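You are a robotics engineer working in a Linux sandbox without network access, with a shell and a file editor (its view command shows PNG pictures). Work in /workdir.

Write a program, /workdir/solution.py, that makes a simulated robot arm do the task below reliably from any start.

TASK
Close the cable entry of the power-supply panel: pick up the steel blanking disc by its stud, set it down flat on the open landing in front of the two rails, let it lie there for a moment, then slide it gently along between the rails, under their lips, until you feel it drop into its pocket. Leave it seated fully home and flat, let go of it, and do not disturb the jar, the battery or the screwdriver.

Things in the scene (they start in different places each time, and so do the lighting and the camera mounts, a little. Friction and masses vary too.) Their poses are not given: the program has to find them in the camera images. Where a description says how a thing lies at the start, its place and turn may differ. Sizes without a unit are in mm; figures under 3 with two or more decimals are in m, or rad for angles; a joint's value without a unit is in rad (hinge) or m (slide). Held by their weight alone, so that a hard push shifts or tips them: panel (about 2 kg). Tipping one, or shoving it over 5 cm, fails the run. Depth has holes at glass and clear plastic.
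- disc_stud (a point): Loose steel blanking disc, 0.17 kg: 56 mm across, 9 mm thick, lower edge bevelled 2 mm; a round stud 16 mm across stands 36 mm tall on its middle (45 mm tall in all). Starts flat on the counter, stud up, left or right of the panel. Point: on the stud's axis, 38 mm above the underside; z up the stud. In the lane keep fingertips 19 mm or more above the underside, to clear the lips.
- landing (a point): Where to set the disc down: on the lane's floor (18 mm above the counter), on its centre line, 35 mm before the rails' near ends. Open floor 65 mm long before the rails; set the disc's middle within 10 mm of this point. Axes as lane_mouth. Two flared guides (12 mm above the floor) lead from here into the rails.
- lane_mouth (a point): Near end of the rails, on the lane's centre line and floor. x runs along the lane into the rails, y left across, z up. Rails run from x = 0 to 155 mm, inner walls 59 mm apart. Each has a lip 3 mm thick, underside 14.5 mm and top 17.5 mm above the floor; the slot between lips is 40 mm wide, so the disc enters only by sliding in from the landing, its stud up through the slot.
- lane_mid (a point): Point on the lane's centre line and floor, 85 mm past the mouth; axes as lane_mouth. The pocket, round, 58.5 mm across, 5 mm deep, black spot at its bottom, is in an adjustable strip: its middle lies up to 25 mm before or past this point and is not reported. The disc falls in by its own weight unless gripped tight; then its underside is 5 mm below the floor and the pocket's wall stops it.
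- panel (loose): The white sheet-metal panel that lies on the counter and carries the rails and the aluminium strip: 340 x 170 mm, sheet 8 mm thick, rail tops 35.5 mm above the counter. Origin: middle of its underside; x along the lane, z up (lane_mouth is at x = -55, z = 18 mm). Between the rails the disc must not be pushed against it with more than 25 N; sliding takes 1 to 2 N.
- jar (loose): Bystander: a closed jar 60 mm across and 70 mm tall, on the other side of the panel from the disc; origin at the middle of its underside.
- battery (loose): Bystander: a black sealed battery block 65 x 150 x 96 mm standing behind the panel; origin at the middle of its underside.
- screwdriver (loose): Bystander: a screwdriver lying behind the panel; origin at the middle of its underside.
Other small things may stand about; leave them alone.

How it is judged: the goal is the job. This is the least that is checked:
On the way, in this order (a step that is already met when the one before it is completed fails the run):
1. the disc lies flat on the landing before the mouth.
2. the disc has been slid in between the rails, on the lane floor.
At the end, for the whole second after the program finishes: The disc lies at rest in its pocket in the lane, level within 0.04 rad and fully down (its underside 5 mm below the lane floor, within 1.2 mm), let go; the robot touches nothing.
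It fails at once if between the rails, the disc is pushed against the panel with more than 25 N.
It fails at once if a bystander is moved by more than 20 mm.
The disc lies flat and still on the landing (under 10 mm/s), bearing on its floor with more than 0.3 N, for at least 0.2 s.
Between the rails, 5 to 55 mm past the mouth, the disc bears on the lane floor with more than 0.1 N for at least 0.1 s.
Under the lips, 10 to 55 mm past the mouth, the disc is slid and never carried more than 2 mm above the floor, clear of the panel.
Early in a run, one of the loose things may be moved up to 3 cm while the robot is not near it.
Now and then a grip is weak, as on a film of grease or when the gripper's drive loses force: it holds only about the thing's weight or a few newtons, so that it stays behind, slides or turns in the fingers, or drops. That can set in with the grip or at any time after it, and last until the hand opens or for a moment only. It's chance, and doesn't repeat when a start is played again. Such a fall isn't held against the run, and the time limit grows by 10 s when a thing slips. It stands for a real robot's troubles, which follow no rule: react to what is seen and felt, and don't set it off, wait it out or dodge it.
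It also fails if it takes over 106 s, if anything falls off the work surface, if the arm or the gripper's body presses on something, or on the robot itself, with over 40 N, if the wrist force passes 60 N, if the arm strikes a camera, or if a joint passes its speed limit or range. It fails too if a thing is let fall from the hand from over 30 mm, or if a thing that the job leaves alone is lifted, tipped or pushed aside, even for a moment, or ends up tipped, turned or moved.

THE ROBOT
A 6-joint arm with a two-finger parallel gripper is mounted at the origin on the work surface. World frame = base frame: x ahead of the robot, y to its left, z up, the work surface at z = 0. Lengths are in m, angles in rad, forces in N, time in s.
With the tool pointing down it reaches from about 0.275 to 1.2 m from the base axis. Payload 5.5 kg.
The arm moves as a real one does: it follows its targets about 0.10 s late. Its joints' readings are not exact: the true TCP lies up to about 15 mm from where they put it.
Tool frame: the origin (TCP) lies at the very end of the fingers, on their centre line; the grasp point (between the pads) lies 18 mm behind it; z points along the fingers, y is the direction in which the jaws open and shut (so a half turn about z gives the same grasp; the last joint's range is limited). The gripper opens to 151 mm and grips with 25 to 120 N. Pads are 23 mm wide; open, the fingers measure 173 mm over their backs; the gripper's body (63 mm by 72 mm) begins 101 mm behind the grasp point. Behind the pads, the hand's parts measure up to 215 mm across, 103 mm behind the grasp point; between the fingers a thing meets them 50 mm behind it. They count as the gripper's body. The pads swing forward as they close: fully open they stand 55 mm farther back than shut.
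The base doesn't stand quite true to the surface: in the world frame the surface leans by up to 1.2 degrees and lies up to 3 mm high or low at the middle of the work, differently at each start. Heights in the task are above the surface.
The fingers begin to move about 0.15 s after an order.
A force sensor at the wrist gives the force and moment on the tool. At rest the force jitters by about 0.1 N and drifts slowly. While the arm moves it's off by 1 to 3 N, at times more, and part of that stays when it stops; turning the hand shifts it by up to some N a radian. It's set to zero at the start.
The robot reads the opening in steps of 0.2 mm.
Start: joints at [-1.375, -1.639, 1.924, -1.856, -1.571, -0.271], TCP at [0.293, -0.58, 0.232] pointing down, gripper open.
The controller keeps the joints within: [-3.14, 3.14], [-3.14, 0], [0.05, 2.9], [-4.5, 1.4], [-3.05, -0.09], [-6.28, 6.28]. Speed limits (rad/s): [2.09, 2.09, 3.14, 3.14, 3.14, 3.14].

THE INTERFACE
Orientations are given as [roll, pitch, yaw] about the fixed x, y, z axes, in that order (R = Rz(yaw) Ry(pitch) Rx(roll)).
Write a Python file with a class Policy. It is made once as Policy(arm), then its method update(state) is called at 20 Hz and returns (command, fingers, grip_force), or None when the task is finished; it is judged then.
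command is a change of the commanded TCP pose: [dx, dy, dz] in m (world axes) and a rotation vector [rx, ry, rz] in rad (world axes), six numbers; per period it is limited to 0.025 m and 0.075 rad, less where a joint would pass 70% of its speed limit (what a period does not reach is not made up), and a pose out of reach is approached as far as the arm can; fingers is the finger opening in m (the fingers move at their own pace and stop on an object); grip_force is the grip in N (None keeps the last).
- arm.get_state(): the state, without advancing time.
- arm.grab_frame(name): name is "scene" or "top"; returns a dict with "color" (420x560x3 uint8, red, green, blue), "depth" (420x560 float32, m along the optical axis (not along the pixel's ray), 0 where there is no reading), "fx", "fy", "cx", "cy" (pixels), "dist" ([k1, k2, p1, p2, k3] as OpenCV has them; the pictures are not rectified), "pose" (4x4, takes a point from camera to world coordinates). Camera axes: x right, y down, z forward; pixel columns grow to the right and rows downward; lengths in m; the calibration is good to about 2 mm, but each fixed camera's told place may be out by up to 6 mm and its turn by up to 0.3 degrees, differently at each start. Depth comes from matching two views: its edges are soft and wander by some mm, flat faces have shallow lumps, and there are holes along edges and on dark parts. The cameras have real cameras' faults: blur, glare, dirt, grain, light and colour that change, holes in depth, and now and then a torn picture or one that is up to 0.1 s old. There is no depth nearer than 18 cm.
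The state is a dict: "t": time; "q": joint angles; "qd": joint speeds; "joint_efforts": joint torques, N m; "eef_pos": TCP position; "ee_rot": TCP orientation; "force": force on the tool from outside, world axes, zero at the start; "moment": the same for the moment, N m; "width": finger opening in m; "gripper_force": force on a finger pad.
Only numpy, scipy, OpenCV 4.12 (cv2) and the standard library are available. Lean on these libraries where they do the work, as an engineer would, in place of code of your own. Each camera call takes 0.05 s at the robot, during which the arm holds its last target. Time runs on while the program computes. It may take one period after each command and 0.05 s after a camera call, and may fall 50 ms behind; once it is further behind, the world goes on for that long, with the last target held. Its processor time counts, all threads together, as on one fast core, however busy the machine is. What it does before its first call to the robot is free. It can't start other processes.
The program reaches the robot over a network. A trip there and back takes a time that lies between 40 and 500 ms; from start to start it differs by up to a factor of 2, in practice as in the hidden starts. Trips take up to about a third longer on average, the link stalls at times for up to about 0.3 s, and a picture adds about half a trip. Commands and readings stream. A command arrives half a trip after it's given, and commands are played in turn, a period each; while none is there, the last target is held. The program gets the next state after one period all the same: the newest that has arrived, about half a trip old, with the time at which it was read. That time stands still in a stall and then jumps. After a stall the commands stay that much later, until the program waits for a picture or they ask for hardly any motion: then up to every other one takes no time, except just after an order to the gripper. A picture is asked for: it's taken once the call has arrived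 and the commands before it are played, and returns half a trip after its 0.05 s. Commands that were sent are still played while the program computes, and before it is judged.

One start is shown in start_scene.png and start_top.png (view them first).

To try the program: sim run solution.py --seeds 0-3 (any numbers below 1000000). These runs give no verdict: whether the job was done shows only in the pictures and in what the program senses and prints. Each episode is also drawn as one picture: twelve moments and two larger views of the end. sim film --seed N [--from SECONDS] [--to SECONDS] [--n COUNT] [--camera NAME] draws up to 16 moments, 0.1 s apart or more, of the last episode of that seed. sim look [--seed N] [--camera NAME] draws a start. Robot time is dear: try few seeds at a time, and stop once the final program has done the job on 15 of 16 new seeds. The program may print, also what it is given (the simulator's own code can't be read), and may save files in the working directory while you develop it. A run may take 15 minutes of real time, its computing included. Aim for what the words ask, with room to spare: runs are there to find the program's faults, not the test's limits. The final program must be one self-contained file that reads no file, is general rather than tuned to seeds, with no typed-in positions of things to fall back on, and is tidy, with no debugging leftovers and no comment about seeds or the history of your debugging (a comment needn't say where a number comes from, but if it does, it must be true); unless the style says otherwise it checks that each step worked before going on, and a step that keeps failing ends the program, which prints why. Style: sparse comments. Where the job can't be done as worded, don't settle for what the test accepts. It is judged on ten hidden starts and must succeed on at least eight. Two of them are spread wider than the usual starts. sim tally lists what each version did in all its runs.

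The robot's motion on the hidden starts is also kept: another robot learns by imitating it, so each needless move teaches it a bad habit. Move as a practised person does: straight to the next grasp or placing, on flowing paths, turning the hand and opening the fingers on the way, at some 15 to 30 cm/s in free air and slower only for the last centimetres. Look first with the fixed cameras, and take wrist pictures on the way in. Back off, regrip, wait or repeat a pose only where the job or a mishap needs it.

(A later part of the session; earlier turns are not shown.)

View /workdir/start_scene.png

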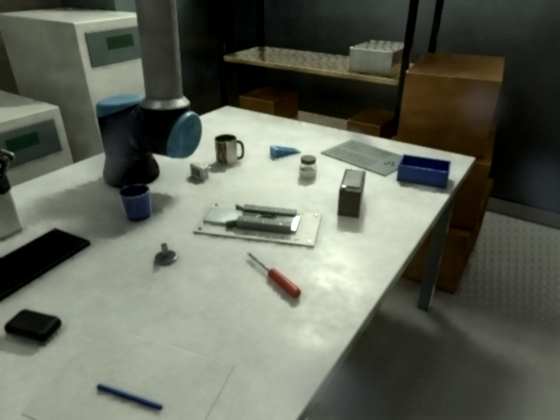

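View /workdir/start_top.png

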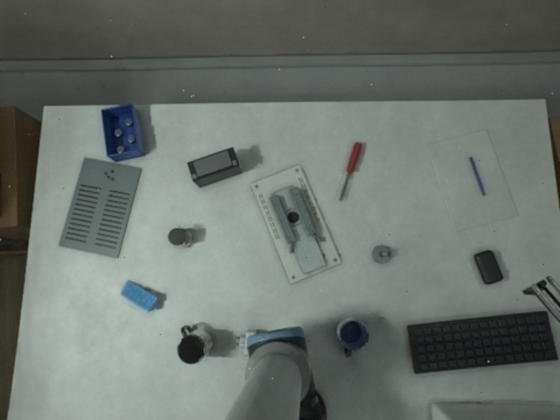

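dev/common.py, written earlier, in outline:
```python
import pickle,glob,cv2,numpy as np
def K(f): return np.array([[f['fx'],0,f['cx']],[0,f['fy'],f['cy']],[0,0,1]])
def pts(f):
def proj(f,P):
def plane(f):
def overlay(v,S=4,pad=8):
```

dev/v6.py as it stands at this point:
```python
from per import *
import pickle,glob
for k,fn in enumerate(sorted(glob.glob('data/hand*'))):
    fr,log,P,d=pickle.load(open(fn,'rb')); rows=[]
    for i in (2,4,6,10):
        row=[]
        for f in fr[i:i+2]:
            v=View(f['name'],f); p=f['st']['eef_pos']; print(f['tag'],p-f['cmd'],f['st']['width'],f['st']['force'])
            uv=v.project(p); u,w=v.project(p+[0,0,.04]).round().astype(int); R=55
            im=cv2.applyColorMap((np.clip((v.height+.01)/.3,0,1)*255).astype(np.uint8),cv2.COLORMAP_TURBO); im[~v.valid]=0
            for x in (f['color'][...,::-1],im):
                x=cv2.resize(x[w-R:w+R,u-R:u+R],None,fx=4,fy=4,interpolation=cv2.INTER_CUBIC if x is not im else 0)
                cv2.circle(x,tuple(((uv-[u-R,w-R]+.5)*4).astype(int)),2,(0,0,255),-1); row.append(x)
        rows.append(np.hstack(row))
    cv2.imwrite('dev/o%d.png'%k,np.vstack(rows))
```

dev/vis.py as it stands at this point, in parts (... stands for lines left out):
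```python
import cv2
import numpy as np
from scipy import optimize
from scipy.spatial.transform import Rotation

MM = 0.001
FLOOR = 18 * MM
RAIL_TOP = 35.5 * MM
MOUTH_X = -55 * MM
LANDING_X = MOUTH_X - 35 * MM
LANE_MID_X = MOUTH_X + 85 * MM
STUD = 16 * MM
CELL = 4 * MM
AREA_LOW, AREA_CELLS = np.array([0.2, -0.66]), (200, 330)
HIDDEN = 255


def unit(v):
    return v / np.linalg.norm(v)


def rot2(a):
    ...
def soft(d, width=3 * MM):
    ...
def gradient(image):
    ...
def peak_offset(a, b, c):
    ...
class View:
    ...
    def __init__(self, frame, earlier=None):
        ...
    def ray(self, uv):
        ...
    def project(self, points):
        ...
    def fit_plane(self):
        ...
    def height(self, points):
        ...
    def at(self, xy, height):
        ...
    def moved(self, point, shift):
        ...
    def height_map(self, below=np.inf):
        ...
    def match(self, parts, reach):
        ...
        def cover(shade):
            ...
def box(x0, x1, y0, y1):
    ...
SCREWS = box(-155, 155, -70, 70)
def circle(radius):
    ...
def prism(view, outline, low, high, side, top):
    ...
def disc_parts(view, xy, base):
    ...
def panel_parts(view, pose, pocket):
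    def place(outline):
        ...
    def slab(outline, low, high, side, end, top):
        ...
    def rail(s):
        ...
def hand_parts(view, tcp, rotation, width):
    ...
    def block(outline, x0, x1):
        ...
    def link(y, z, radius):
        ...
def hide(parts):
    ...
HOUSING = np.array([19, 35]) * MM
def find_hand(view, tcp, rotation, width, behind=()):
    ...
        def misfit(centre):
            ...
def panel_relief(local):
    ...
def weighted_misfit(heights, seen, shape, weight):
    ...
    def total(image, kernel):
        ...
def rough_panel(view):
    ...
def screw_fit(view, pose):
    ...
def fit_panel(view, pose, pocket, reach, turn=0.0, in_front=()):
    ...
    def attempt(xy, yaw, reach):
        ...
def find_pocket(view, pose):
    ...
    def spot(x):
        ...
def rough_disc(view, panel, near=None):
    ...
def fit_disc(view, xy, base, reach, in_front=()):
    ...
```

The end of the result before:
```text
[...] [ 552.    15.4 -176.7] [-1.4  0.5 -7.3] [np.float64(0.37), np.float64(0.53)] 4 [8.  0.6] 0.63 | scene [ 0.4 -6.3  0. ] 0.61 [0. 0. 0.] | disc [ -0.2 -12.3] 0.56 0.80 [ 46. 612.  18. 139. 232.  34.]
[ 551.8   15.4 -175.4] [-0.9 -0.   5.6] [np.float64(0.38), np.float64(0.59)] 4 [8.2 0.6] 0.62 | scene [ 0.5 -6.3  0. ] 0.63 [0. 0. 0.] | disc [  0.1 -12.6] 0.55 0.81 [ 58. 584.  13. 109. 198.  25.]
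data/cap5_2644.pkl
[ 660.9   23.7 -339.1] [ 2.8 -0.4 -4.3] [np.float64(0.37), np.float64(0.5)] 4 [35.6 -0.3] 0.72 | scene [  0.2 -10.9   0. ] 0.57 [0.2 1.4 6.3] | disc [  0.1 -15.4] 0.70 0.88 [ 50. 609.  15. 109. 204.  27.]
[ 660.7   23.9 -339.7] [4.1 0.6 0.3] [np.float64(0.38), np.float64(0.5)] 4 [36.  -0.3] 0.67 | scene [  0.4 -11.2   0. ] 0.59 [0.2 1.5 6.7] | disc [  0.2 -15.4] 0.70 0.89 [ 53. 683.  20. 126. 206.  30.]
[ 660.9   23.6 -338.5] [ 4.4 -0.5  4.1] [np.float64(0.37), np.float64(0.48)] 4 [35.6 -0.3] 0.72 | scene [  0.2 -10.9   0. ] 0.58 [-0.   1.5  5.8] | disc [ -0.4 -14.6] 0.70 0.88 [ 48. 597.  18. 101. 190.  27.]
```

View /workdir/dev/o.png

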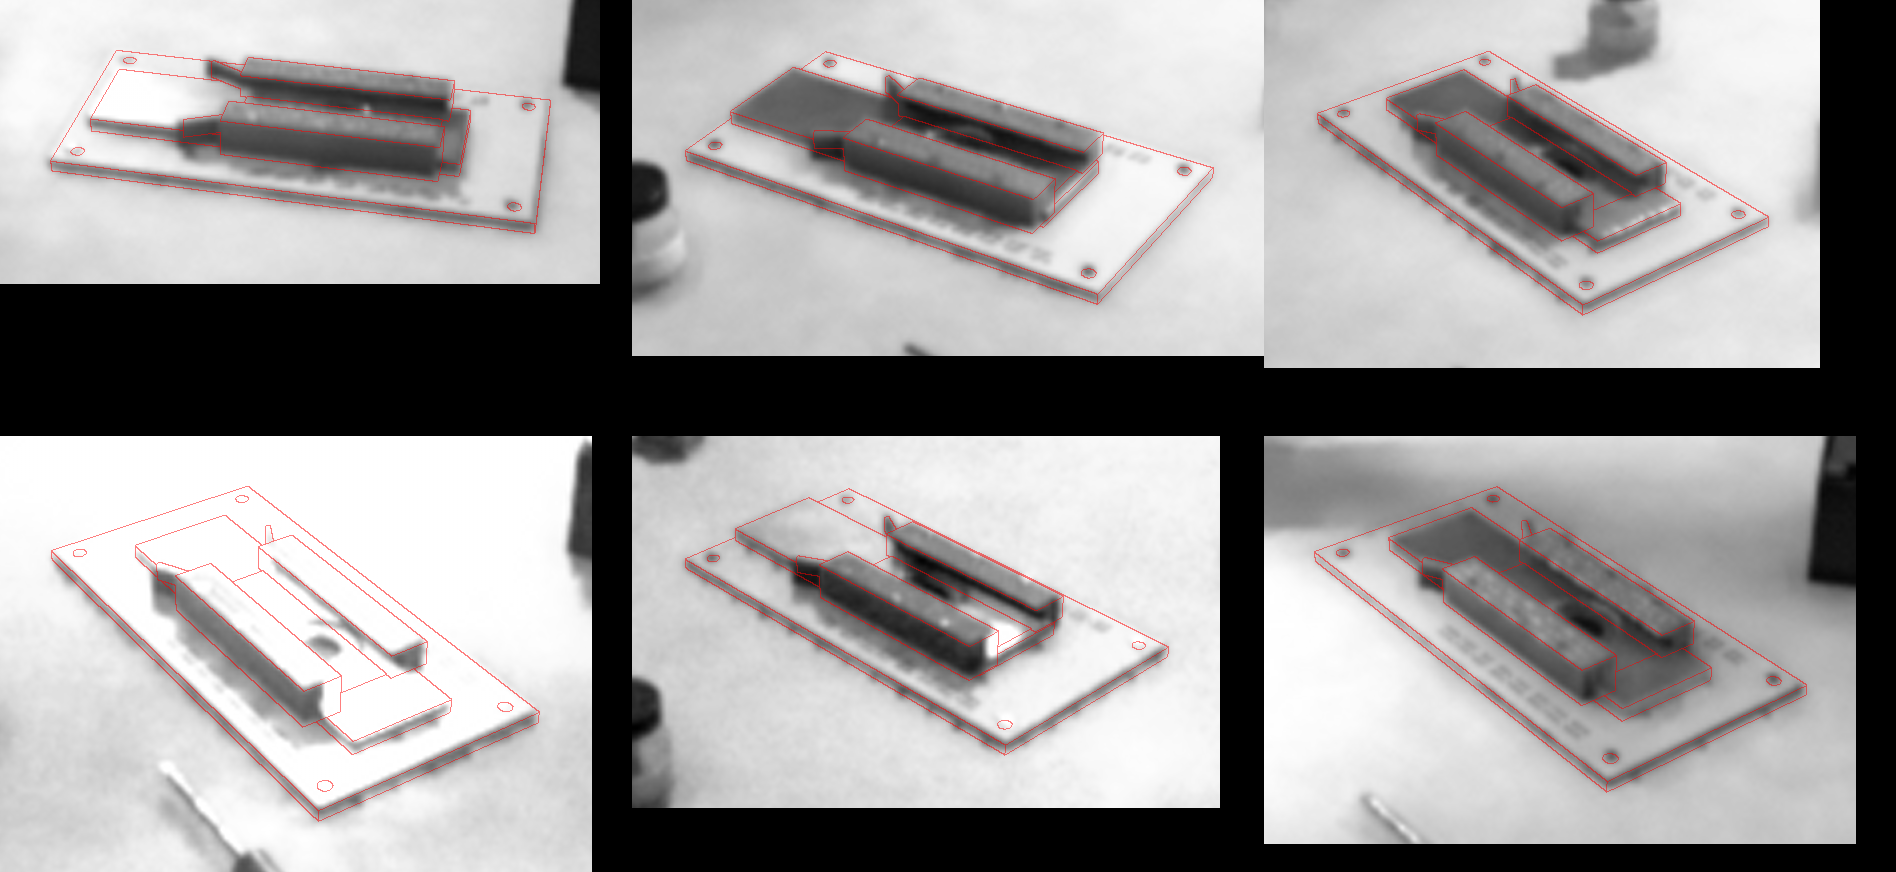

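```bash
cd /workdir; cat >> dev/common.py <<'E'
def plot(series,t,fn='dev/o.png',W=1700,H=230,marks=()):
    out=[]; t=np.array(t); X=lambda x:((np.array(x)-t[0])/(t[-1]-t[0])*(W-70)+60).astype(int)
    for name,Y in series:
        Y=np.array(Y,float).reshape(len(t),-1); im=np.full((H,W,3),255,np.uint8); lo,hi=Y.min(),Y.max()+1e-9
        f=lambda y:(H-15-(np.array(y)-lo)/(hi-lo)*(H-30)).astype(int)
        for y in np.linspace(lo,hi,6): cv2.line(im,(60,int(f(y))),(W,int(f(y))),(220,220,220)); cv2.putText(im,'%.1f'%y,(0,int(f(y))+4),0,.45,(0,0,0))
        for x in range(int(np.ceil(t[0])),int(t[-1])+1): cv2.line(im,(int(X(x)),0),(int(X(x)),H),(220,220,220)); cv2.putText(im,str(x),(int(X(x)),H-2),0,.4,(0,0,0))
        for y,c in zip(Y.T,[(0,0,255),(0,160,0),(255,0,0),(0,0,0),(200,0,200)]): cv2.polylines(im,[np.c_[X(t),f(y)].astype(np.int32)],False,c,1,cv2.LINE_AA)
        cv2.putText(im,name,(70,15),0,.5,(0,0,0)); out.append(im)
    im=np.vstack(out)
    if fn: cv2.imwrite(fn,im)
    return im
E
cat > dev/l1.py <<'E'
from common import *
o=[]
for fn in sorted(glob.glob('data/hand*')):
    fr,log,P,d=pickle.load(open(fn,'rb')); t=[l[0]['t'] for l in log]
    o.append(plot([('force',[l[0]['force'] for l in log]),('lag mm',[(l[1]-l[0]['eef_pos'])*1000 for l in log]),('w',[[l[3]*1000,l[0]['width']*1000] for l in log])],t,None))
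    print([(round(l[0]['t'],2),round(l[0]['width']*1000,1)) for l in log[:40]])
cv2.imwrite('dev/o.png',np.vstack(o))
E
python3 dev/l1.py
```

View /workdir/dev/o.png

```text
[(0.0, 150.9), (1.43, 150.9), (1.48, 150.9), (1.52, 150.9), (1.58, 150.9), (1.63, 150.9), (1.68, 150.9), (1.73, 150.9), (1.78, 150.9), (1.83, 148.7), (1.88, 143.6), (1.93, 137.8), (1.98, 130.7), (2.02, 124.2), (2.08, 114.3), (2.13, 104.8), (2.18, 94.9), (2.23, 84.8), (2.28, 76.6), (2.33, 69.9), (2.38, 61.8), (2.43, 52.5), (2.48, 50.1), (2.52, 50.1), (2.58, 50.1), (2.63, 50.1), (2.68, 50.1), (2.73, 50.1), (2.77, 50.1), (2.83, 50.1), (2.88, 50.1), (2.93, 50.1), (2.96, 50.1), (3.02, 50.1), (3.08, 50.1), (3.13, 50.1), (3.18, 50.1), (3.23, 50.1), (3.27, 50.1), (3.33, 50.1)]
[(0.0, 150.9), (1.93, 150.9), (1.98, 150.9), (2.03, 150.9), (2.06, 150.9), (2.14, 150.9), (2.17, 150.9), (2.23, 150.9), (2.27, 150.9), (2.31, 150.9), (2.39, 150.9), (2.43, 150.9), (2.47, 149.5), (2.54, 141.8), (2.59, 135.5), (2.62, 130.7), (2.68, 121.6), (2.74, 111.3), (2.8, 100.0), (2.83, 93.1), (2.89, 82.0), (2.93, 75.1), (2.98, 67.3), (3.04, 57.8), (3.07, 53.9), (3.14, 50.1), (3.19, 50.1), (3.23, 50.1), (3.29, 50.1), (3.34, 50.1), (3.38, 50.1), (3.44, 50.1), (3.49, 50.1), (3.53, 50.1), (3.58, 50.1), (3.64, 50.1), (3.69, 50.1), (3.74, 50.1), (3.79, 50.1), (3.84, 50.1)]
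```

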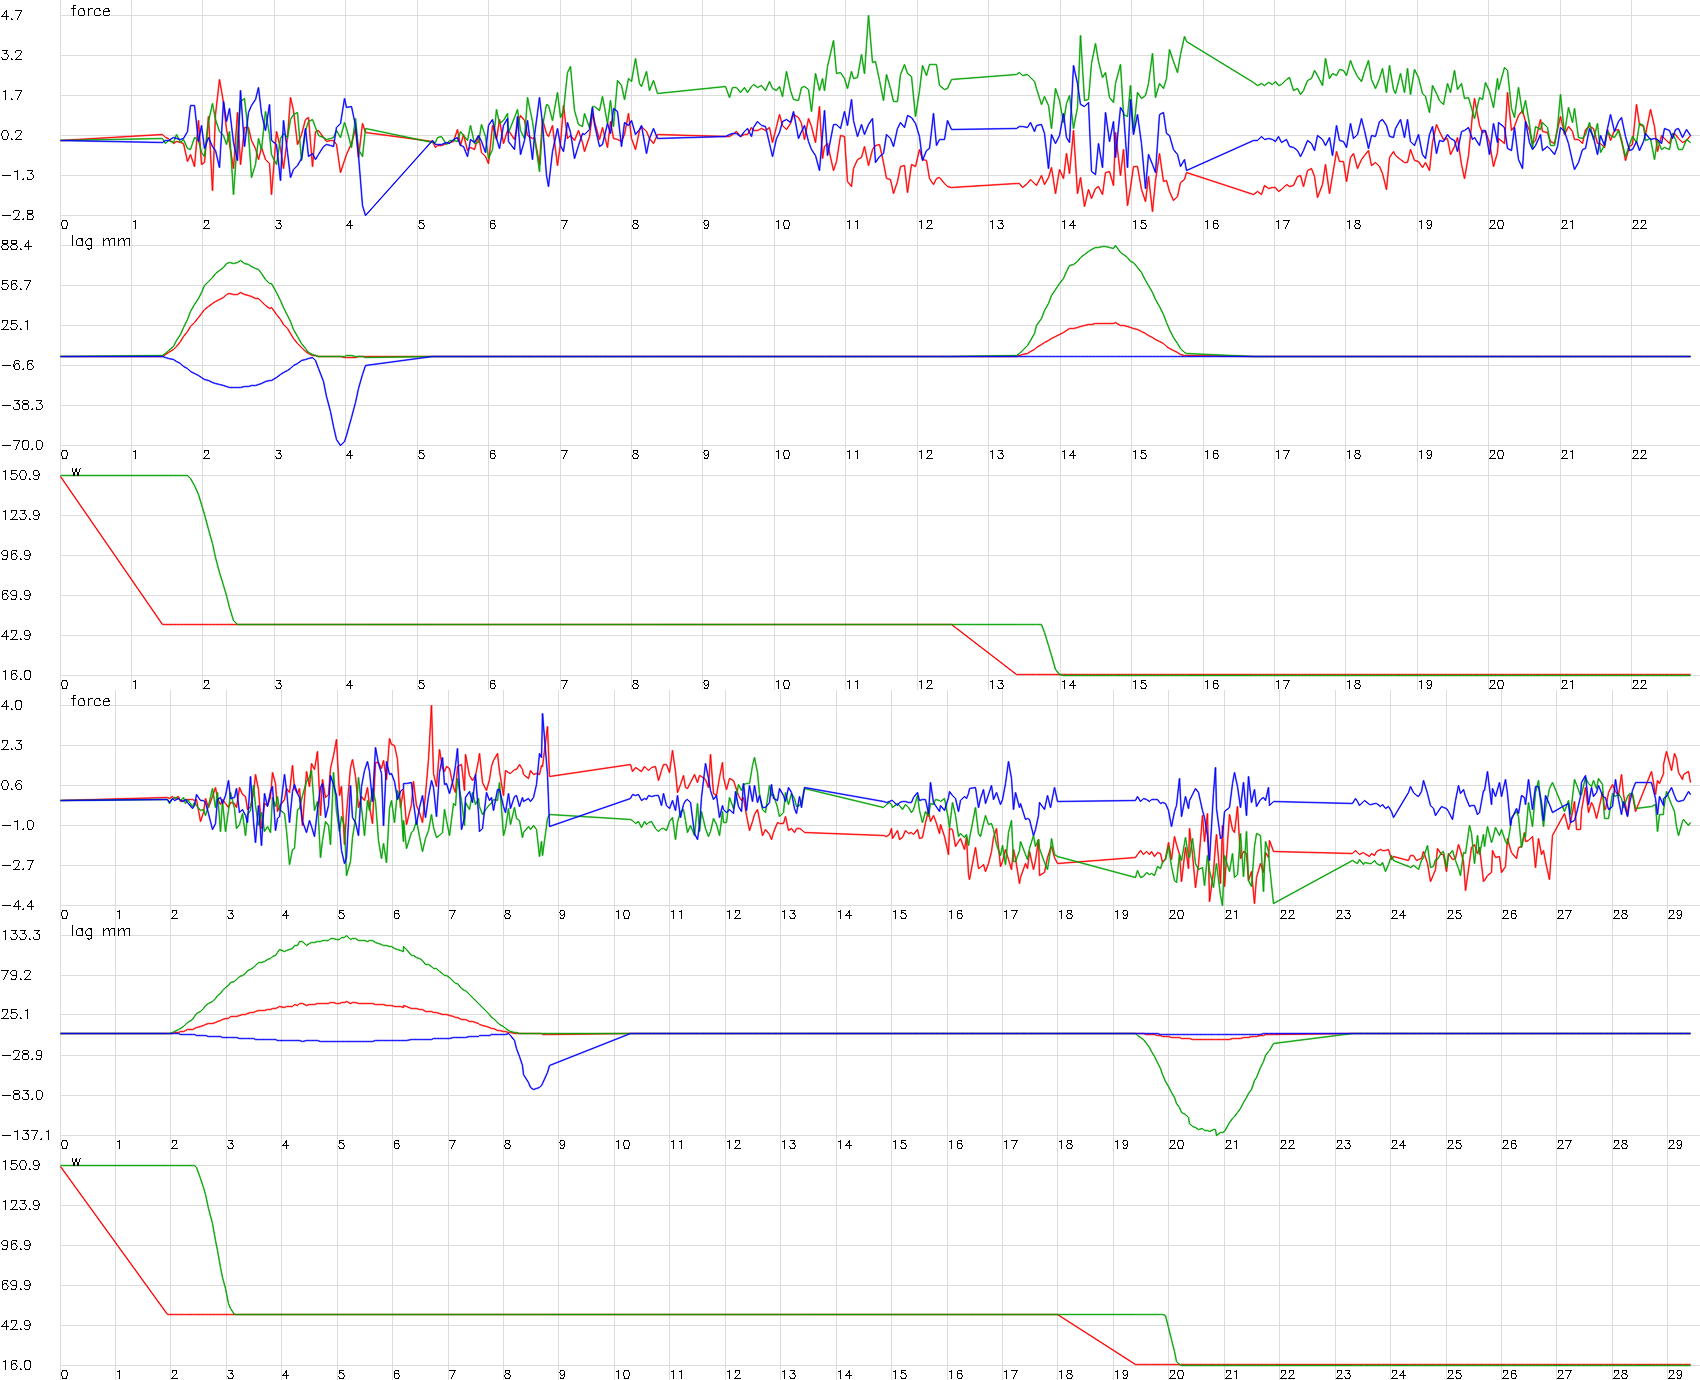

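```bash
cd /workdir; cat > dev/ctl.py <<'E'


class Failure(Exception):
    pass


class Policy:
    def __init__(self, arm):
        cv2.setNumThreads(1)
        self.arm = arm
        self.state = arm.get_state()
        self.target = np.array(self.state["eef_pos"], float)
        self.rotation = Rotation.from_euler("xyz", self.state["ee_rot"])
        self.fingers = self.state["width"]
        self.top = self.scene = None
        self.steps = self.run()

    def update(self, state):
        self.state = state
        try:
            return next(self.steps, None)
        except Failure as failure:
            print("Stopped:", failure)
            return None

    def send(self, target, rotation=None):
        rotation = self.rotation if rotation is None else rotation
        command = np.r_[target - self.target, (rotation * self.rotation.inv()).as_rotvec()]
        self.target, self.rotation = target, rotation
        return command, self.fingers, GRIP

    def hold(self, seconds, until=lambda: False):
        for _ in range(round(seconds / PERIOD)):
            if until():
                return True
            yield self.send(self.target)
        return False

    def glide(self, points, speed, rotation=None, end_speed=0.0, abort=lambda: False):
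        curve = BPoly(np.array([self.target, *points])[:, None], [0, 1])(np.linspace(0, 1, 200))
        along = np.r_[0, np.cumsum(np.linalg.norm(np.diff(curve, axis=0), axis=1))]
        start = self.rotation
        turn = np.zeros(3) if rotation is None else (rotation * start.inv()).as_rotvec()
        ramp = 0.3 + 1.5 * speed
        duration = max(along[-1] / speed + ramp, 2 * np.linalg.norm(turn))
        t = np.arange(1, np.ceil(duration / PERIOD) + 1) * PERIOD
        rise, fall = (np.sin(np.pi / 2 * np.minimum(x / ramp, 1)) ** 2 for x in (t, t[-1] - t + PERIOD))
        pace = rise * (fall + (1 - fall) * end_speed / speed)
        for share in np.cumsum(pace) / pace.sum():
            if abort():
                return False
            point = np.array([np.interp(share * along[-1], along, axis) for axis in curve.T])
            yield self.send(point, Rotation.from_rotvec(share * turn) * start)
        return True

    def creep(self, direction, distance, lead, felt):
        end = self.target @ direction + distance
        for _ in range(round(12 / PERIOD)):
            if felt():
                return True
            reached = self.state["eef_pos"] @ direction
            if reached > end - 0.3 * MM:
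                break
            step = min(min(reached + lead, end) - self.target @ direction, lead / 6)
            yield self.send(self.target + direction * max(step, 0))
        return False

    def look(self):
        self.scene = View(self.arm.grab_frame("scene"), self.scene)
        self.state = self.arm.get_state()
        return self.scene

    def spot(self, x, height):
        return self.scene.at(self.panel[:2] + rot2(self.panel[2]) @ [x, 0], height) - self.offset

    def run(self):
        top = self.top = View(self.arm.grab_frame("top"))
        panel = screw_fit(top, rough_panel(top))
        self.pocket = find_pocket(top, panel)
        disc, ratio = rough_disc(top, panel)
        scene = self.look()
        self.panel, score = fit_panel(scene, panel, self.pocket, 22)
        self.offset = scene.at(self.panel[:2], 0) - top.at(panel[:2], 0)
        disc, s2 = fit_disc(scene, disc + self.offset[:2], 0, 8)
        print('survey', self.panel, score, self.pocket, disc, ratio, s2, self.offset)
        up = self.up = unit(np.r_[-(top.plane[:2] + scene.plane[:2]) / 2, 1])
        lane = np.r_[np.cos(panel[2]), np.sin(panel[2]), 0]
        lane = unit(lane - up * (lane @ up))
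        rotation = Rotation.from_matrix(np.c_[np.cross(lane, -up), lane, -up])
        flipped = rotation * Rotation.from_rotvec([0, 0, np.pi])
        rotation = min(rotation, flipped, key=lambda r: (r * self.rotation.inv()).magnitude())
        self.fingers = 0.05
        hover = scene.at(disc, 0.085) - self.offset
        yield from self.glide([hover + 0.085 * up, hover], 0.28, rotation)
        yield from self.hold(0.1)
        scene = self.look()
        tcp, score = find_hand(scene, self.target + self.offset, self.rotation, self.fingers)
        self.offset = tcp - self.target
        disc, s2 = fit_disc(scene, disc, 0, 15, hand_parts(scene, tcp, self.rotation, self.fingers))
        print('pre', self.offset, score, disc, s2, self.target - self.state['eef_pos'])
        goal = scene.at(disc, TIPS) - self.offset
        yield from self.glide([goal + 0.04 * up, goal], 0.1)
        self.fingers = 0.0
        yield from self.hold(3, lambda: self.state["gripper_force"] > 15)
        print('grip', self.state['width'], self.state['gripper_force'])
        self.look()
        grasp = self.target
        hover = self.spot(LANDING_X, 0.048 + TIPS)
        yield from self.glide([grasp + 0.066 * up, hover + 0.018 * up, hover], 0.22)
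        yield from self.hold(0.1)
        scene = self.look()
        width = self.state["width"]
        tcp = self.target + self.offset
        held = disc_parts(scene, tcp[:2], 0.048)
        tcp, score = find_hand(scene, tcp, self.rotation, width, panel_parts(scene, self.panel, self.pocket) + held)
        self.offset = tcp - self.target
        self.panel, s2 = fit_panel(scene, self.panel, self.pocket, 15, 0, held + hand_parts(scene, tcp, self.rotation, width))
        print('land', self.offset, score, self.panel, s2, width)
        rest = self.state["force"].copy()
        goal = self.spot(LANDING_X, FLOOR + TIPS)
        yield from self.glide([goal + 0.015 * up, goal + 0.004 * up], 0.05)
        touched = yield from self.creep(-up, 0.01, 1.2 * MM, lambda: (self.state["force"] - rest) @ up > 3.5)
        print('touch', touched, (self.target - goal) @ up, (self.state['eef_pos'] - goal) @ up)
        yield from self.hold(0.6)
        self.fingers = width + 3.5 * MM
        yield from self.hold(0.7)
        self.look()
        rest = self.state["force"].copy()
        seat = self.spot(self.pocket, FLOOR + TIPS)
        seat += up * ((self.target - goal) @ up)
        yield from self.glide([seat - 0.008 * lane], 0.04, abort=lambda: np.linalg.norm(self.state["force"] - rest) > 7)
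        touched = yield from self.creep(lane, 0.02, 2 * MM, lambda: (rest - self.state["force"]) @ lane > 5)
        print('wall', touched, (self.target - seat) @ lane, (self.state['eef_pos'] - seat) @ lane)
        yield from self.hold(0.6)
        self.fingers = 0.035
        yield from self.hold(0.3)
        yield from self.glide([self.target + 0.07 * up], 0.15)
        yield from self.hold(0.1)
        self.look()
E
sed -i 's/^from scipy import optimize/from scipy import optimize\nfrom scipy.interpolate import BPoly/; s/^HIDDEN = 255/HIDDEN = 255\nPERIOD = 0.05\nGRIP = 25.0\nTIPS = 23 * MM/' dev/vis.py
cat > dev/wrap.py <<'E'


import pickle as _pk, time as _tm, os as _os
class _Arm:
    def __init__(s,arm,pol): s.arm=arm; s.pol=pol; s.fr=[]
    def get_state(s): return s.arm.get_state()
    def grab_frame(s,n):
        f=s.arm.grab_frame(n); g=dict(f); p=s.pol
        g.update(name=n,st=s.arm.get_state(),cmd=p.target.copy(),rot=p.rotation.as_matrix(),fingers=p.fingers,offset=getattr(p,'offset',None),panel=getattr(p,'panel',None),pocket=getattr(p,'pocket',None)); s.fr.append(g); return f
_Base=Policy
class Policy(_Base):
    def __init__(s,arm):
        np.set_printoptions(precision=4,suppress=True,linewidth=160)
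        s._a=_Arm(arm,s); s._log=[]; super().__init__(s._a)
    def update(s,st):
        try: r=super().update(st)
        except Exception:
            import traceback; print(traceback.format_exc()); r=None
        s._log.append((st,s.target.copy(),s.fingers))
        if r is None:
            n='/workdir/data/run_%d_%d.pkl'%(_tm.time(),_os.getpid()); print(n)
            _pk.dump((s._a.fr,s._log),open(n,'wb'))
        return r
E
cat dev/vis.py dev/ctl.py dev/wrap.py > dev/t.py; sim run dev/t.py --seeds 0-1
```

```text
seed 0: ran (30.43 s, 0.96 s of it while the program computed)
  peaks (forces smoothed over 0.04 s; joint_speed as a share of its limit): {'wrist_N': 10.18, 'joint_speed': 0.29}
  printed:
    survey [ 0.6507 -0.063  -0.3916] 0.6051781975071379 0.04604327418486121 [0.5909 0.3401] 0.097206905 0.7709496638351743 [-0.0018 -0.0069  0.0114]
    pre [ 0.0017 -0.0121  0.0073] 0.5646584456097061 [0.6004 0.3525] 0.7164938084387298 [-0. -0.  0.]
    grip 0.01414 24.88249160349369
    land [ 0.0014 -0.0109  0.0113] 0.4681896978235991 [ 0.6506 -0.0634 -0.3916] 0.6079939257076067 0.01414
    touch True 0.0036000000000000034 0.004176327188490015
    wall True 0.009853584467957352 0.00800901505326953
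    /workdir/data/run_1799215984_6400.pkl
seed 1: ran (24.32 s, 1.29 s of it while the program computed)
  peaks (forces smoothed over 0.04 s; joint_speed as a share of its limit): {'wrist_N': 11.64, 'joint_speed': 0.19}
  printed:
    survey [0.6518 0.0496 0.3599] 0.6402422508993212 0.020862068123658577 [ 0.4611 -0.3354] 0.09335348 0.769726774346535 [ 0.0071 -0.0071 -0.0038]
    pre [-0.0059 -0.0024 -0.0078] 0.44207181556966063 [ 0.4609 -0.3354] 0.7895842817688161 [ 0. -0.  0.]
    grip 0.014342 24.83390207402408
    land [-0.0059 -0.0038 -0.009 ] 0.8010299411301394 [0.6506 0.0497 0.3599] 0.6677593640362871 0.01414
    touch True -0.0017316996900165068 -0.0006321820314304587
    wall True 0.004800989255416893 0.002964097158901748
    /workdir/data/run_1799215980_6402.pkl
seed 0 drawn, picture: /workdir/pics/film_10_0.png
seed 1 drawn, picture: /workdir/pics/film_10_1.png
2 run
```

```bash
cd /workdir; cat > dev/l2.py <<'E'
from common import *
import sys
o=[];cr=[]
for fn in sys.argv[1:]:
    fr,log=pickle.load(open(fn,'rb'))
    i0=next(i for i,l in enumerate(log) if l[2]==0)-20; log=log[i0:]
    t=[l[0]['t'] for l in log]; a=fr[-1]['panel'][2]; R=np.array([[np.cos(a),-np.sin(a),0],[np.sin(a),np.cos(a),0],[0,0,1]])
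    P=np.array([l[0]['eef_pos'] for l in log]); 
    o.append(plot([('force lane,lat,z',[l[0]['force']@R for l in log]),('lag mm',[np.clip((l[1]-l[0]['eef_pos'])@R*1000,-5,5) for l in log]),('w, gf, z, x',[[min(l[0]['width']*1000,30),l[0]['gripper_force'],min(p[2]*1000,60)/2,np.clip((p-P[-1])@R[:,0]*1000+25,0,30)] for l,p in zip(log,P)])],t,None))
    row=[]
    for f in fr[2:]:
        if f['name']!='scene': continue
        u,v=proj(f,(f['cmd']+f['offset'])[None])[0].astype(int); row.append(cv2.resize(f['color'][v-35:v+35,u-40:u+40,::-1],None,fx=4,fy=4,interpolation=cv2.INTER_CUBIC))
    cr+=row
cv2.imwrite('dev/o.png',np.vstack(o)); sheet(cr,5,'dev/o1.png')
E
python3 dev/l2.py data/run_*
```

View /workdir/dev/o.png

View /workdir/dev/o1.png

View /workdir/pics/film_10_0.png

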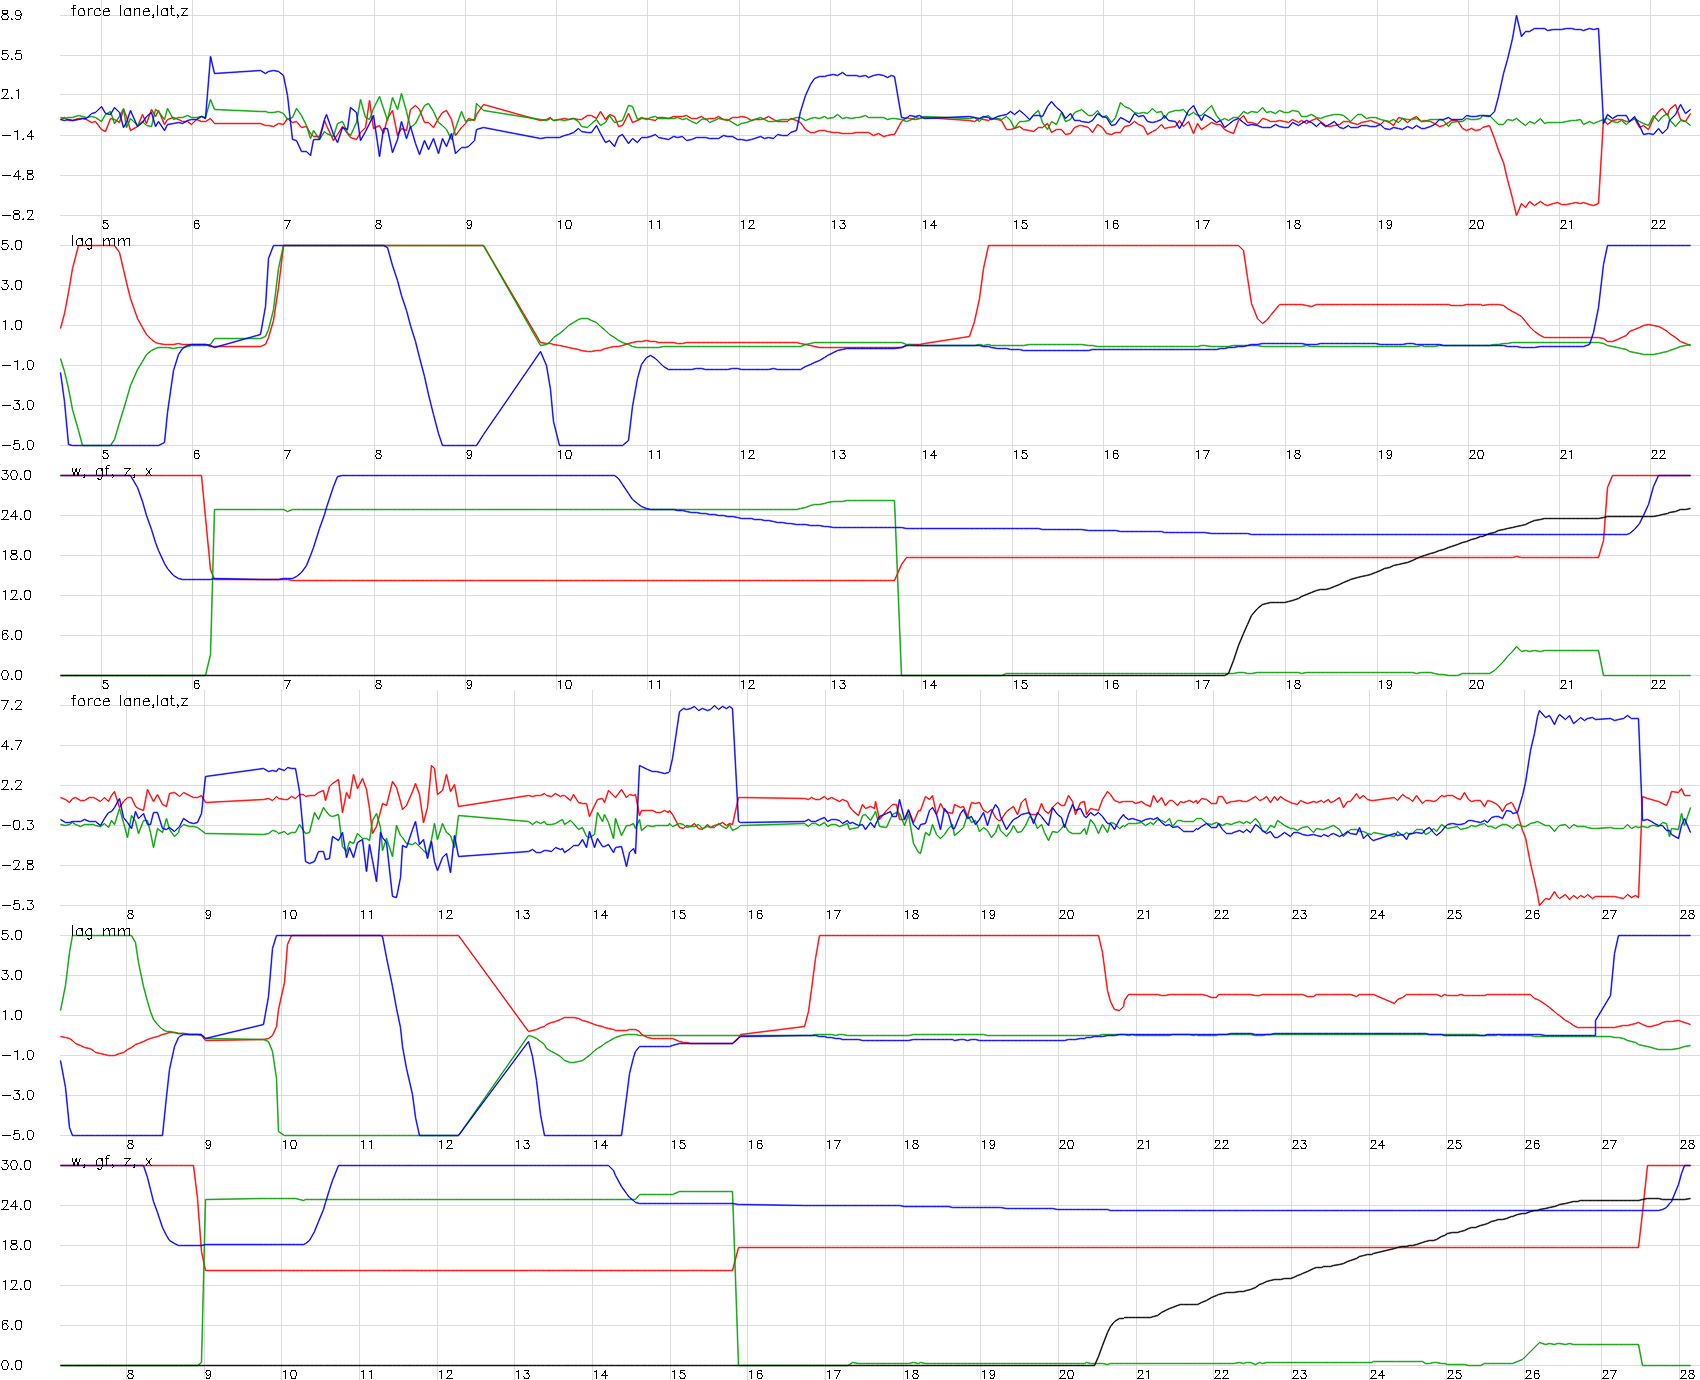

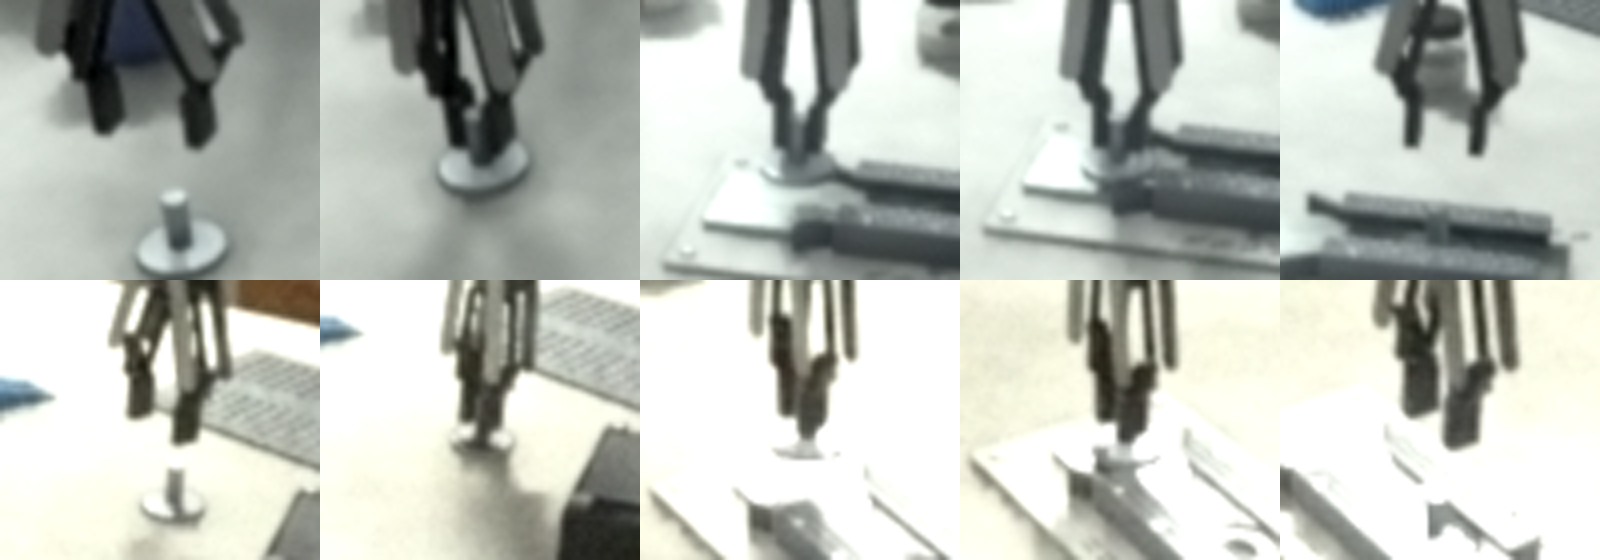

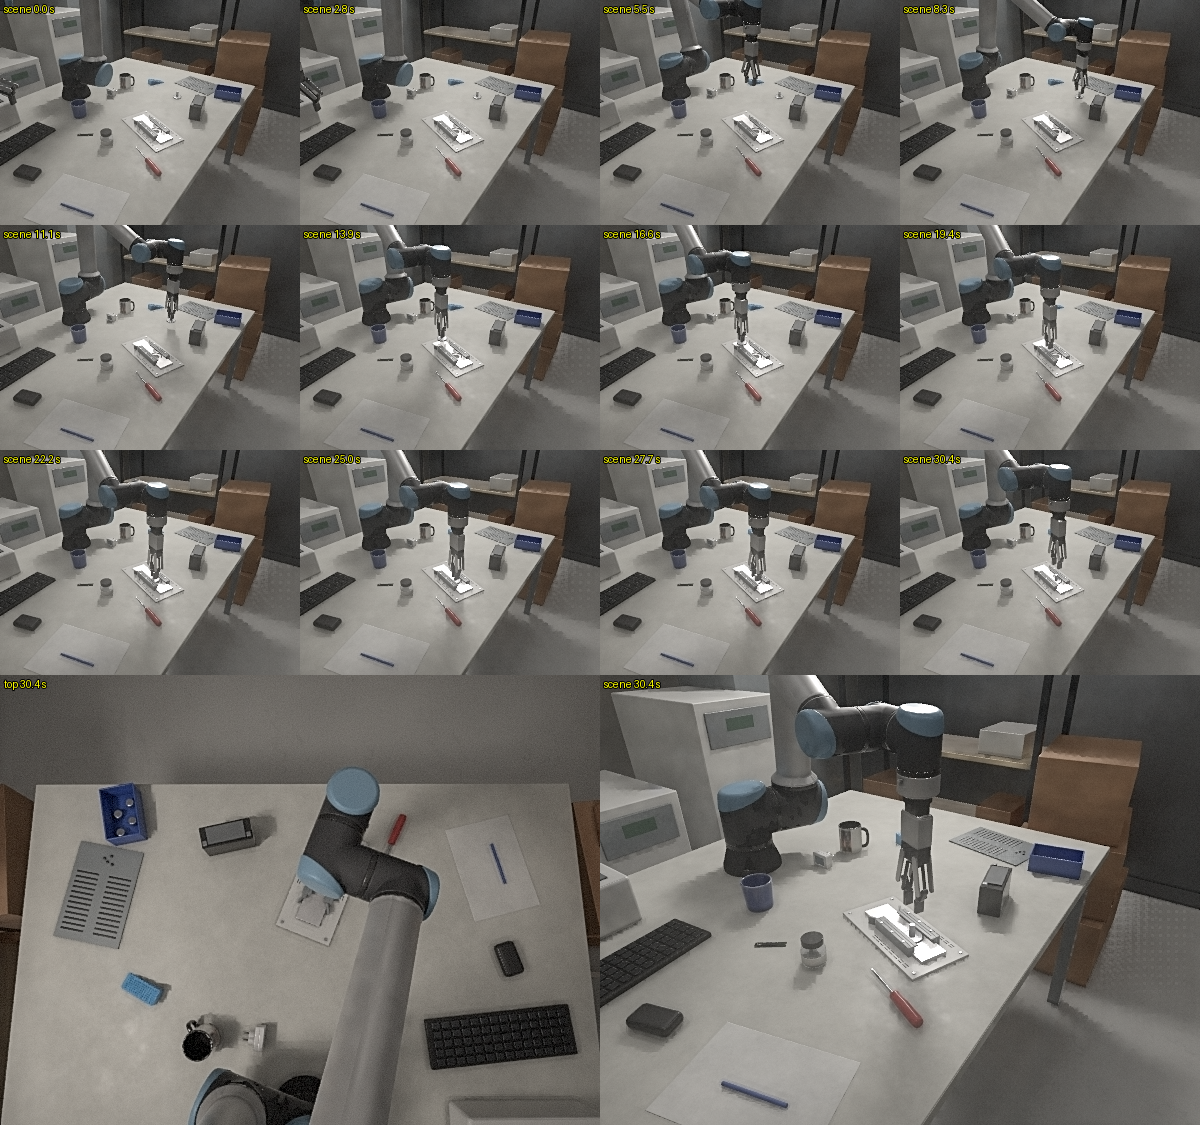

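```bash
cd /workdir; cat > dev/b1.py <<'E'
from vis import *
from common import overlay,sheet,pickle,glob
import sys
np.set_printoptions(precision=1,suppress=True,linewidth=200)
ims=[]
for fn in sys.argv[1:]:
    fr,log=pickle.load(open(fn,'rb')); v=None; V=[]
    for f in fr[1:]: v=View(f,v); V.append(v)
    print(np.array(v.planes)@[.55,0,1]*1000)
    P=fr[-1]['panel']; poc=fr[-1]['pocket']; d=None
    for k,(f,v) in enumerate(zip(fr[1:],V)):
        v.plane=V[-1].plane
        if k==0: continue
        R=Rotation.from_matrix(f['rot']); w=f['st']['width']; t=f['cmd']+f['offset']
        t,s=find_hand(v,t,R,w,panel_parts(v,P,poc)+disc_parts(v,t[:2],v.height(t)-.023) if k in(2,3,4) else ())
        hp=hand_parts(v,t,R,w); ims.append(overlay(v))
        base=[0,0,0,.048,.018,.013][k]
        d,sd=fit_disc(v,t[:2],base,[0,14,4,4,4,4][k],hp); ims.append(cv2.resize(overlay(v),None,fx=2,fy=2))
        Q,sq=fit_panel(v,P,poc,5,0,hp)
        print(k,'off',(t-f['cmd'])*1000,'%.2f'%s,'h %.1f'%(v.height(t)*1000),'disc',d*1000,'disc-hand',(d-t[:2])@rot2(P[2])*1000,'%.2f'%sd,'disc in panel',(d-P[:2])@rot2(P[2])*1000,'panel',(Q-P)[:2]@rot2(P[2])*1000,round(poc*1000,1))
sheet(ims,10)
E
python3 dev/b1.py data/run_*
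```

View /workdir/dev/o.png

```text
[-3.8 -4.2 -4.2 -3.8 -3.8 -4.1]
1 off [-5.9 -2.4 -7.8] 0.44 h 80.9 disc [ 461.  -335.5] disc-hand [10.4 -9. ] 0.78 disc in panel [-313.2 -293.7] panel [-0.5 -0.1] 20.9
2 off [-5.9 -2.  -7.3] 0.65 h 23.5 disc [ 459.8 -335.9] disc-hand [-1.3 -0.4] 0.69 disc in panel [-314.4 -293.6] panel [-0.5 -0.1] 20.9
3 off [-5.9 -3.8 -9. ] 0.80 h 69.7 disc [564.6  14.2] disc-hand [-3.6 -1.1] 0.38 disc in panel [-93.   -2.9] panel [-0.3  0.1] 20.9
4 off [-7.2 -1.8 -9.9] 0.81 h 38.3 disc [554.   31.7] disc-hand [-6.2 14.9] 0.18 disc in panel [-96.8  17.2] panel [-0.4  0.1] 20.9
5 off [ -6.1  -1.9 -11.3] 0.56 h 107.0 disc [669.6  82.9] disc-hand [ 2.2 23.1] 0.21 disc in panel [29.4 24.4] panel [ 0.3 -0. ] 20.9
[15.1 15.3 15.2 15.2 15.1 15.6]
1 off [  1.7 -12.1   7.3] 0.56 h 80.7 disc [600.6 352.2] disc-hand [-0.8 18.4] 0.71 disc in panel [-204.8  365. ] panel [-0.7  0.3] 46.0
2 off [  1.9 -12.5   9.2] 0.55 h 24.8 disc [610.9 333.4] disc-hand [ 16.7 -13.3] 0.54 disc in panel [-188.2  351.6] panel [-0.6  0.3] 46.0
3 off [  1.4 -10.9  11.3] 0.47 h 74.8 disc [559.2 -16.2] disc-hand [-11.8   7.3] 0.32 disc in panel [-102.5    8.7] panel [ 0.1 -0.1] 46.0
4 off [-0.5 -8.7  9.6] 0.44 h 42.9 disc [564.2 -18.8] disc-hand [-4.3  6.9] 0.19 disc in panel [-96.9   8.2] panel [-0.   0.1] 46.0
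5 off [ -0.4 -10.2   6.8] 0.66 h 110.1 disc [699.  -88.1] disc-hand [-0.3 -3.5] 0.17 disc in panel [54.2 -4.4] panel [ 1.1 -0.3] 46.0
```

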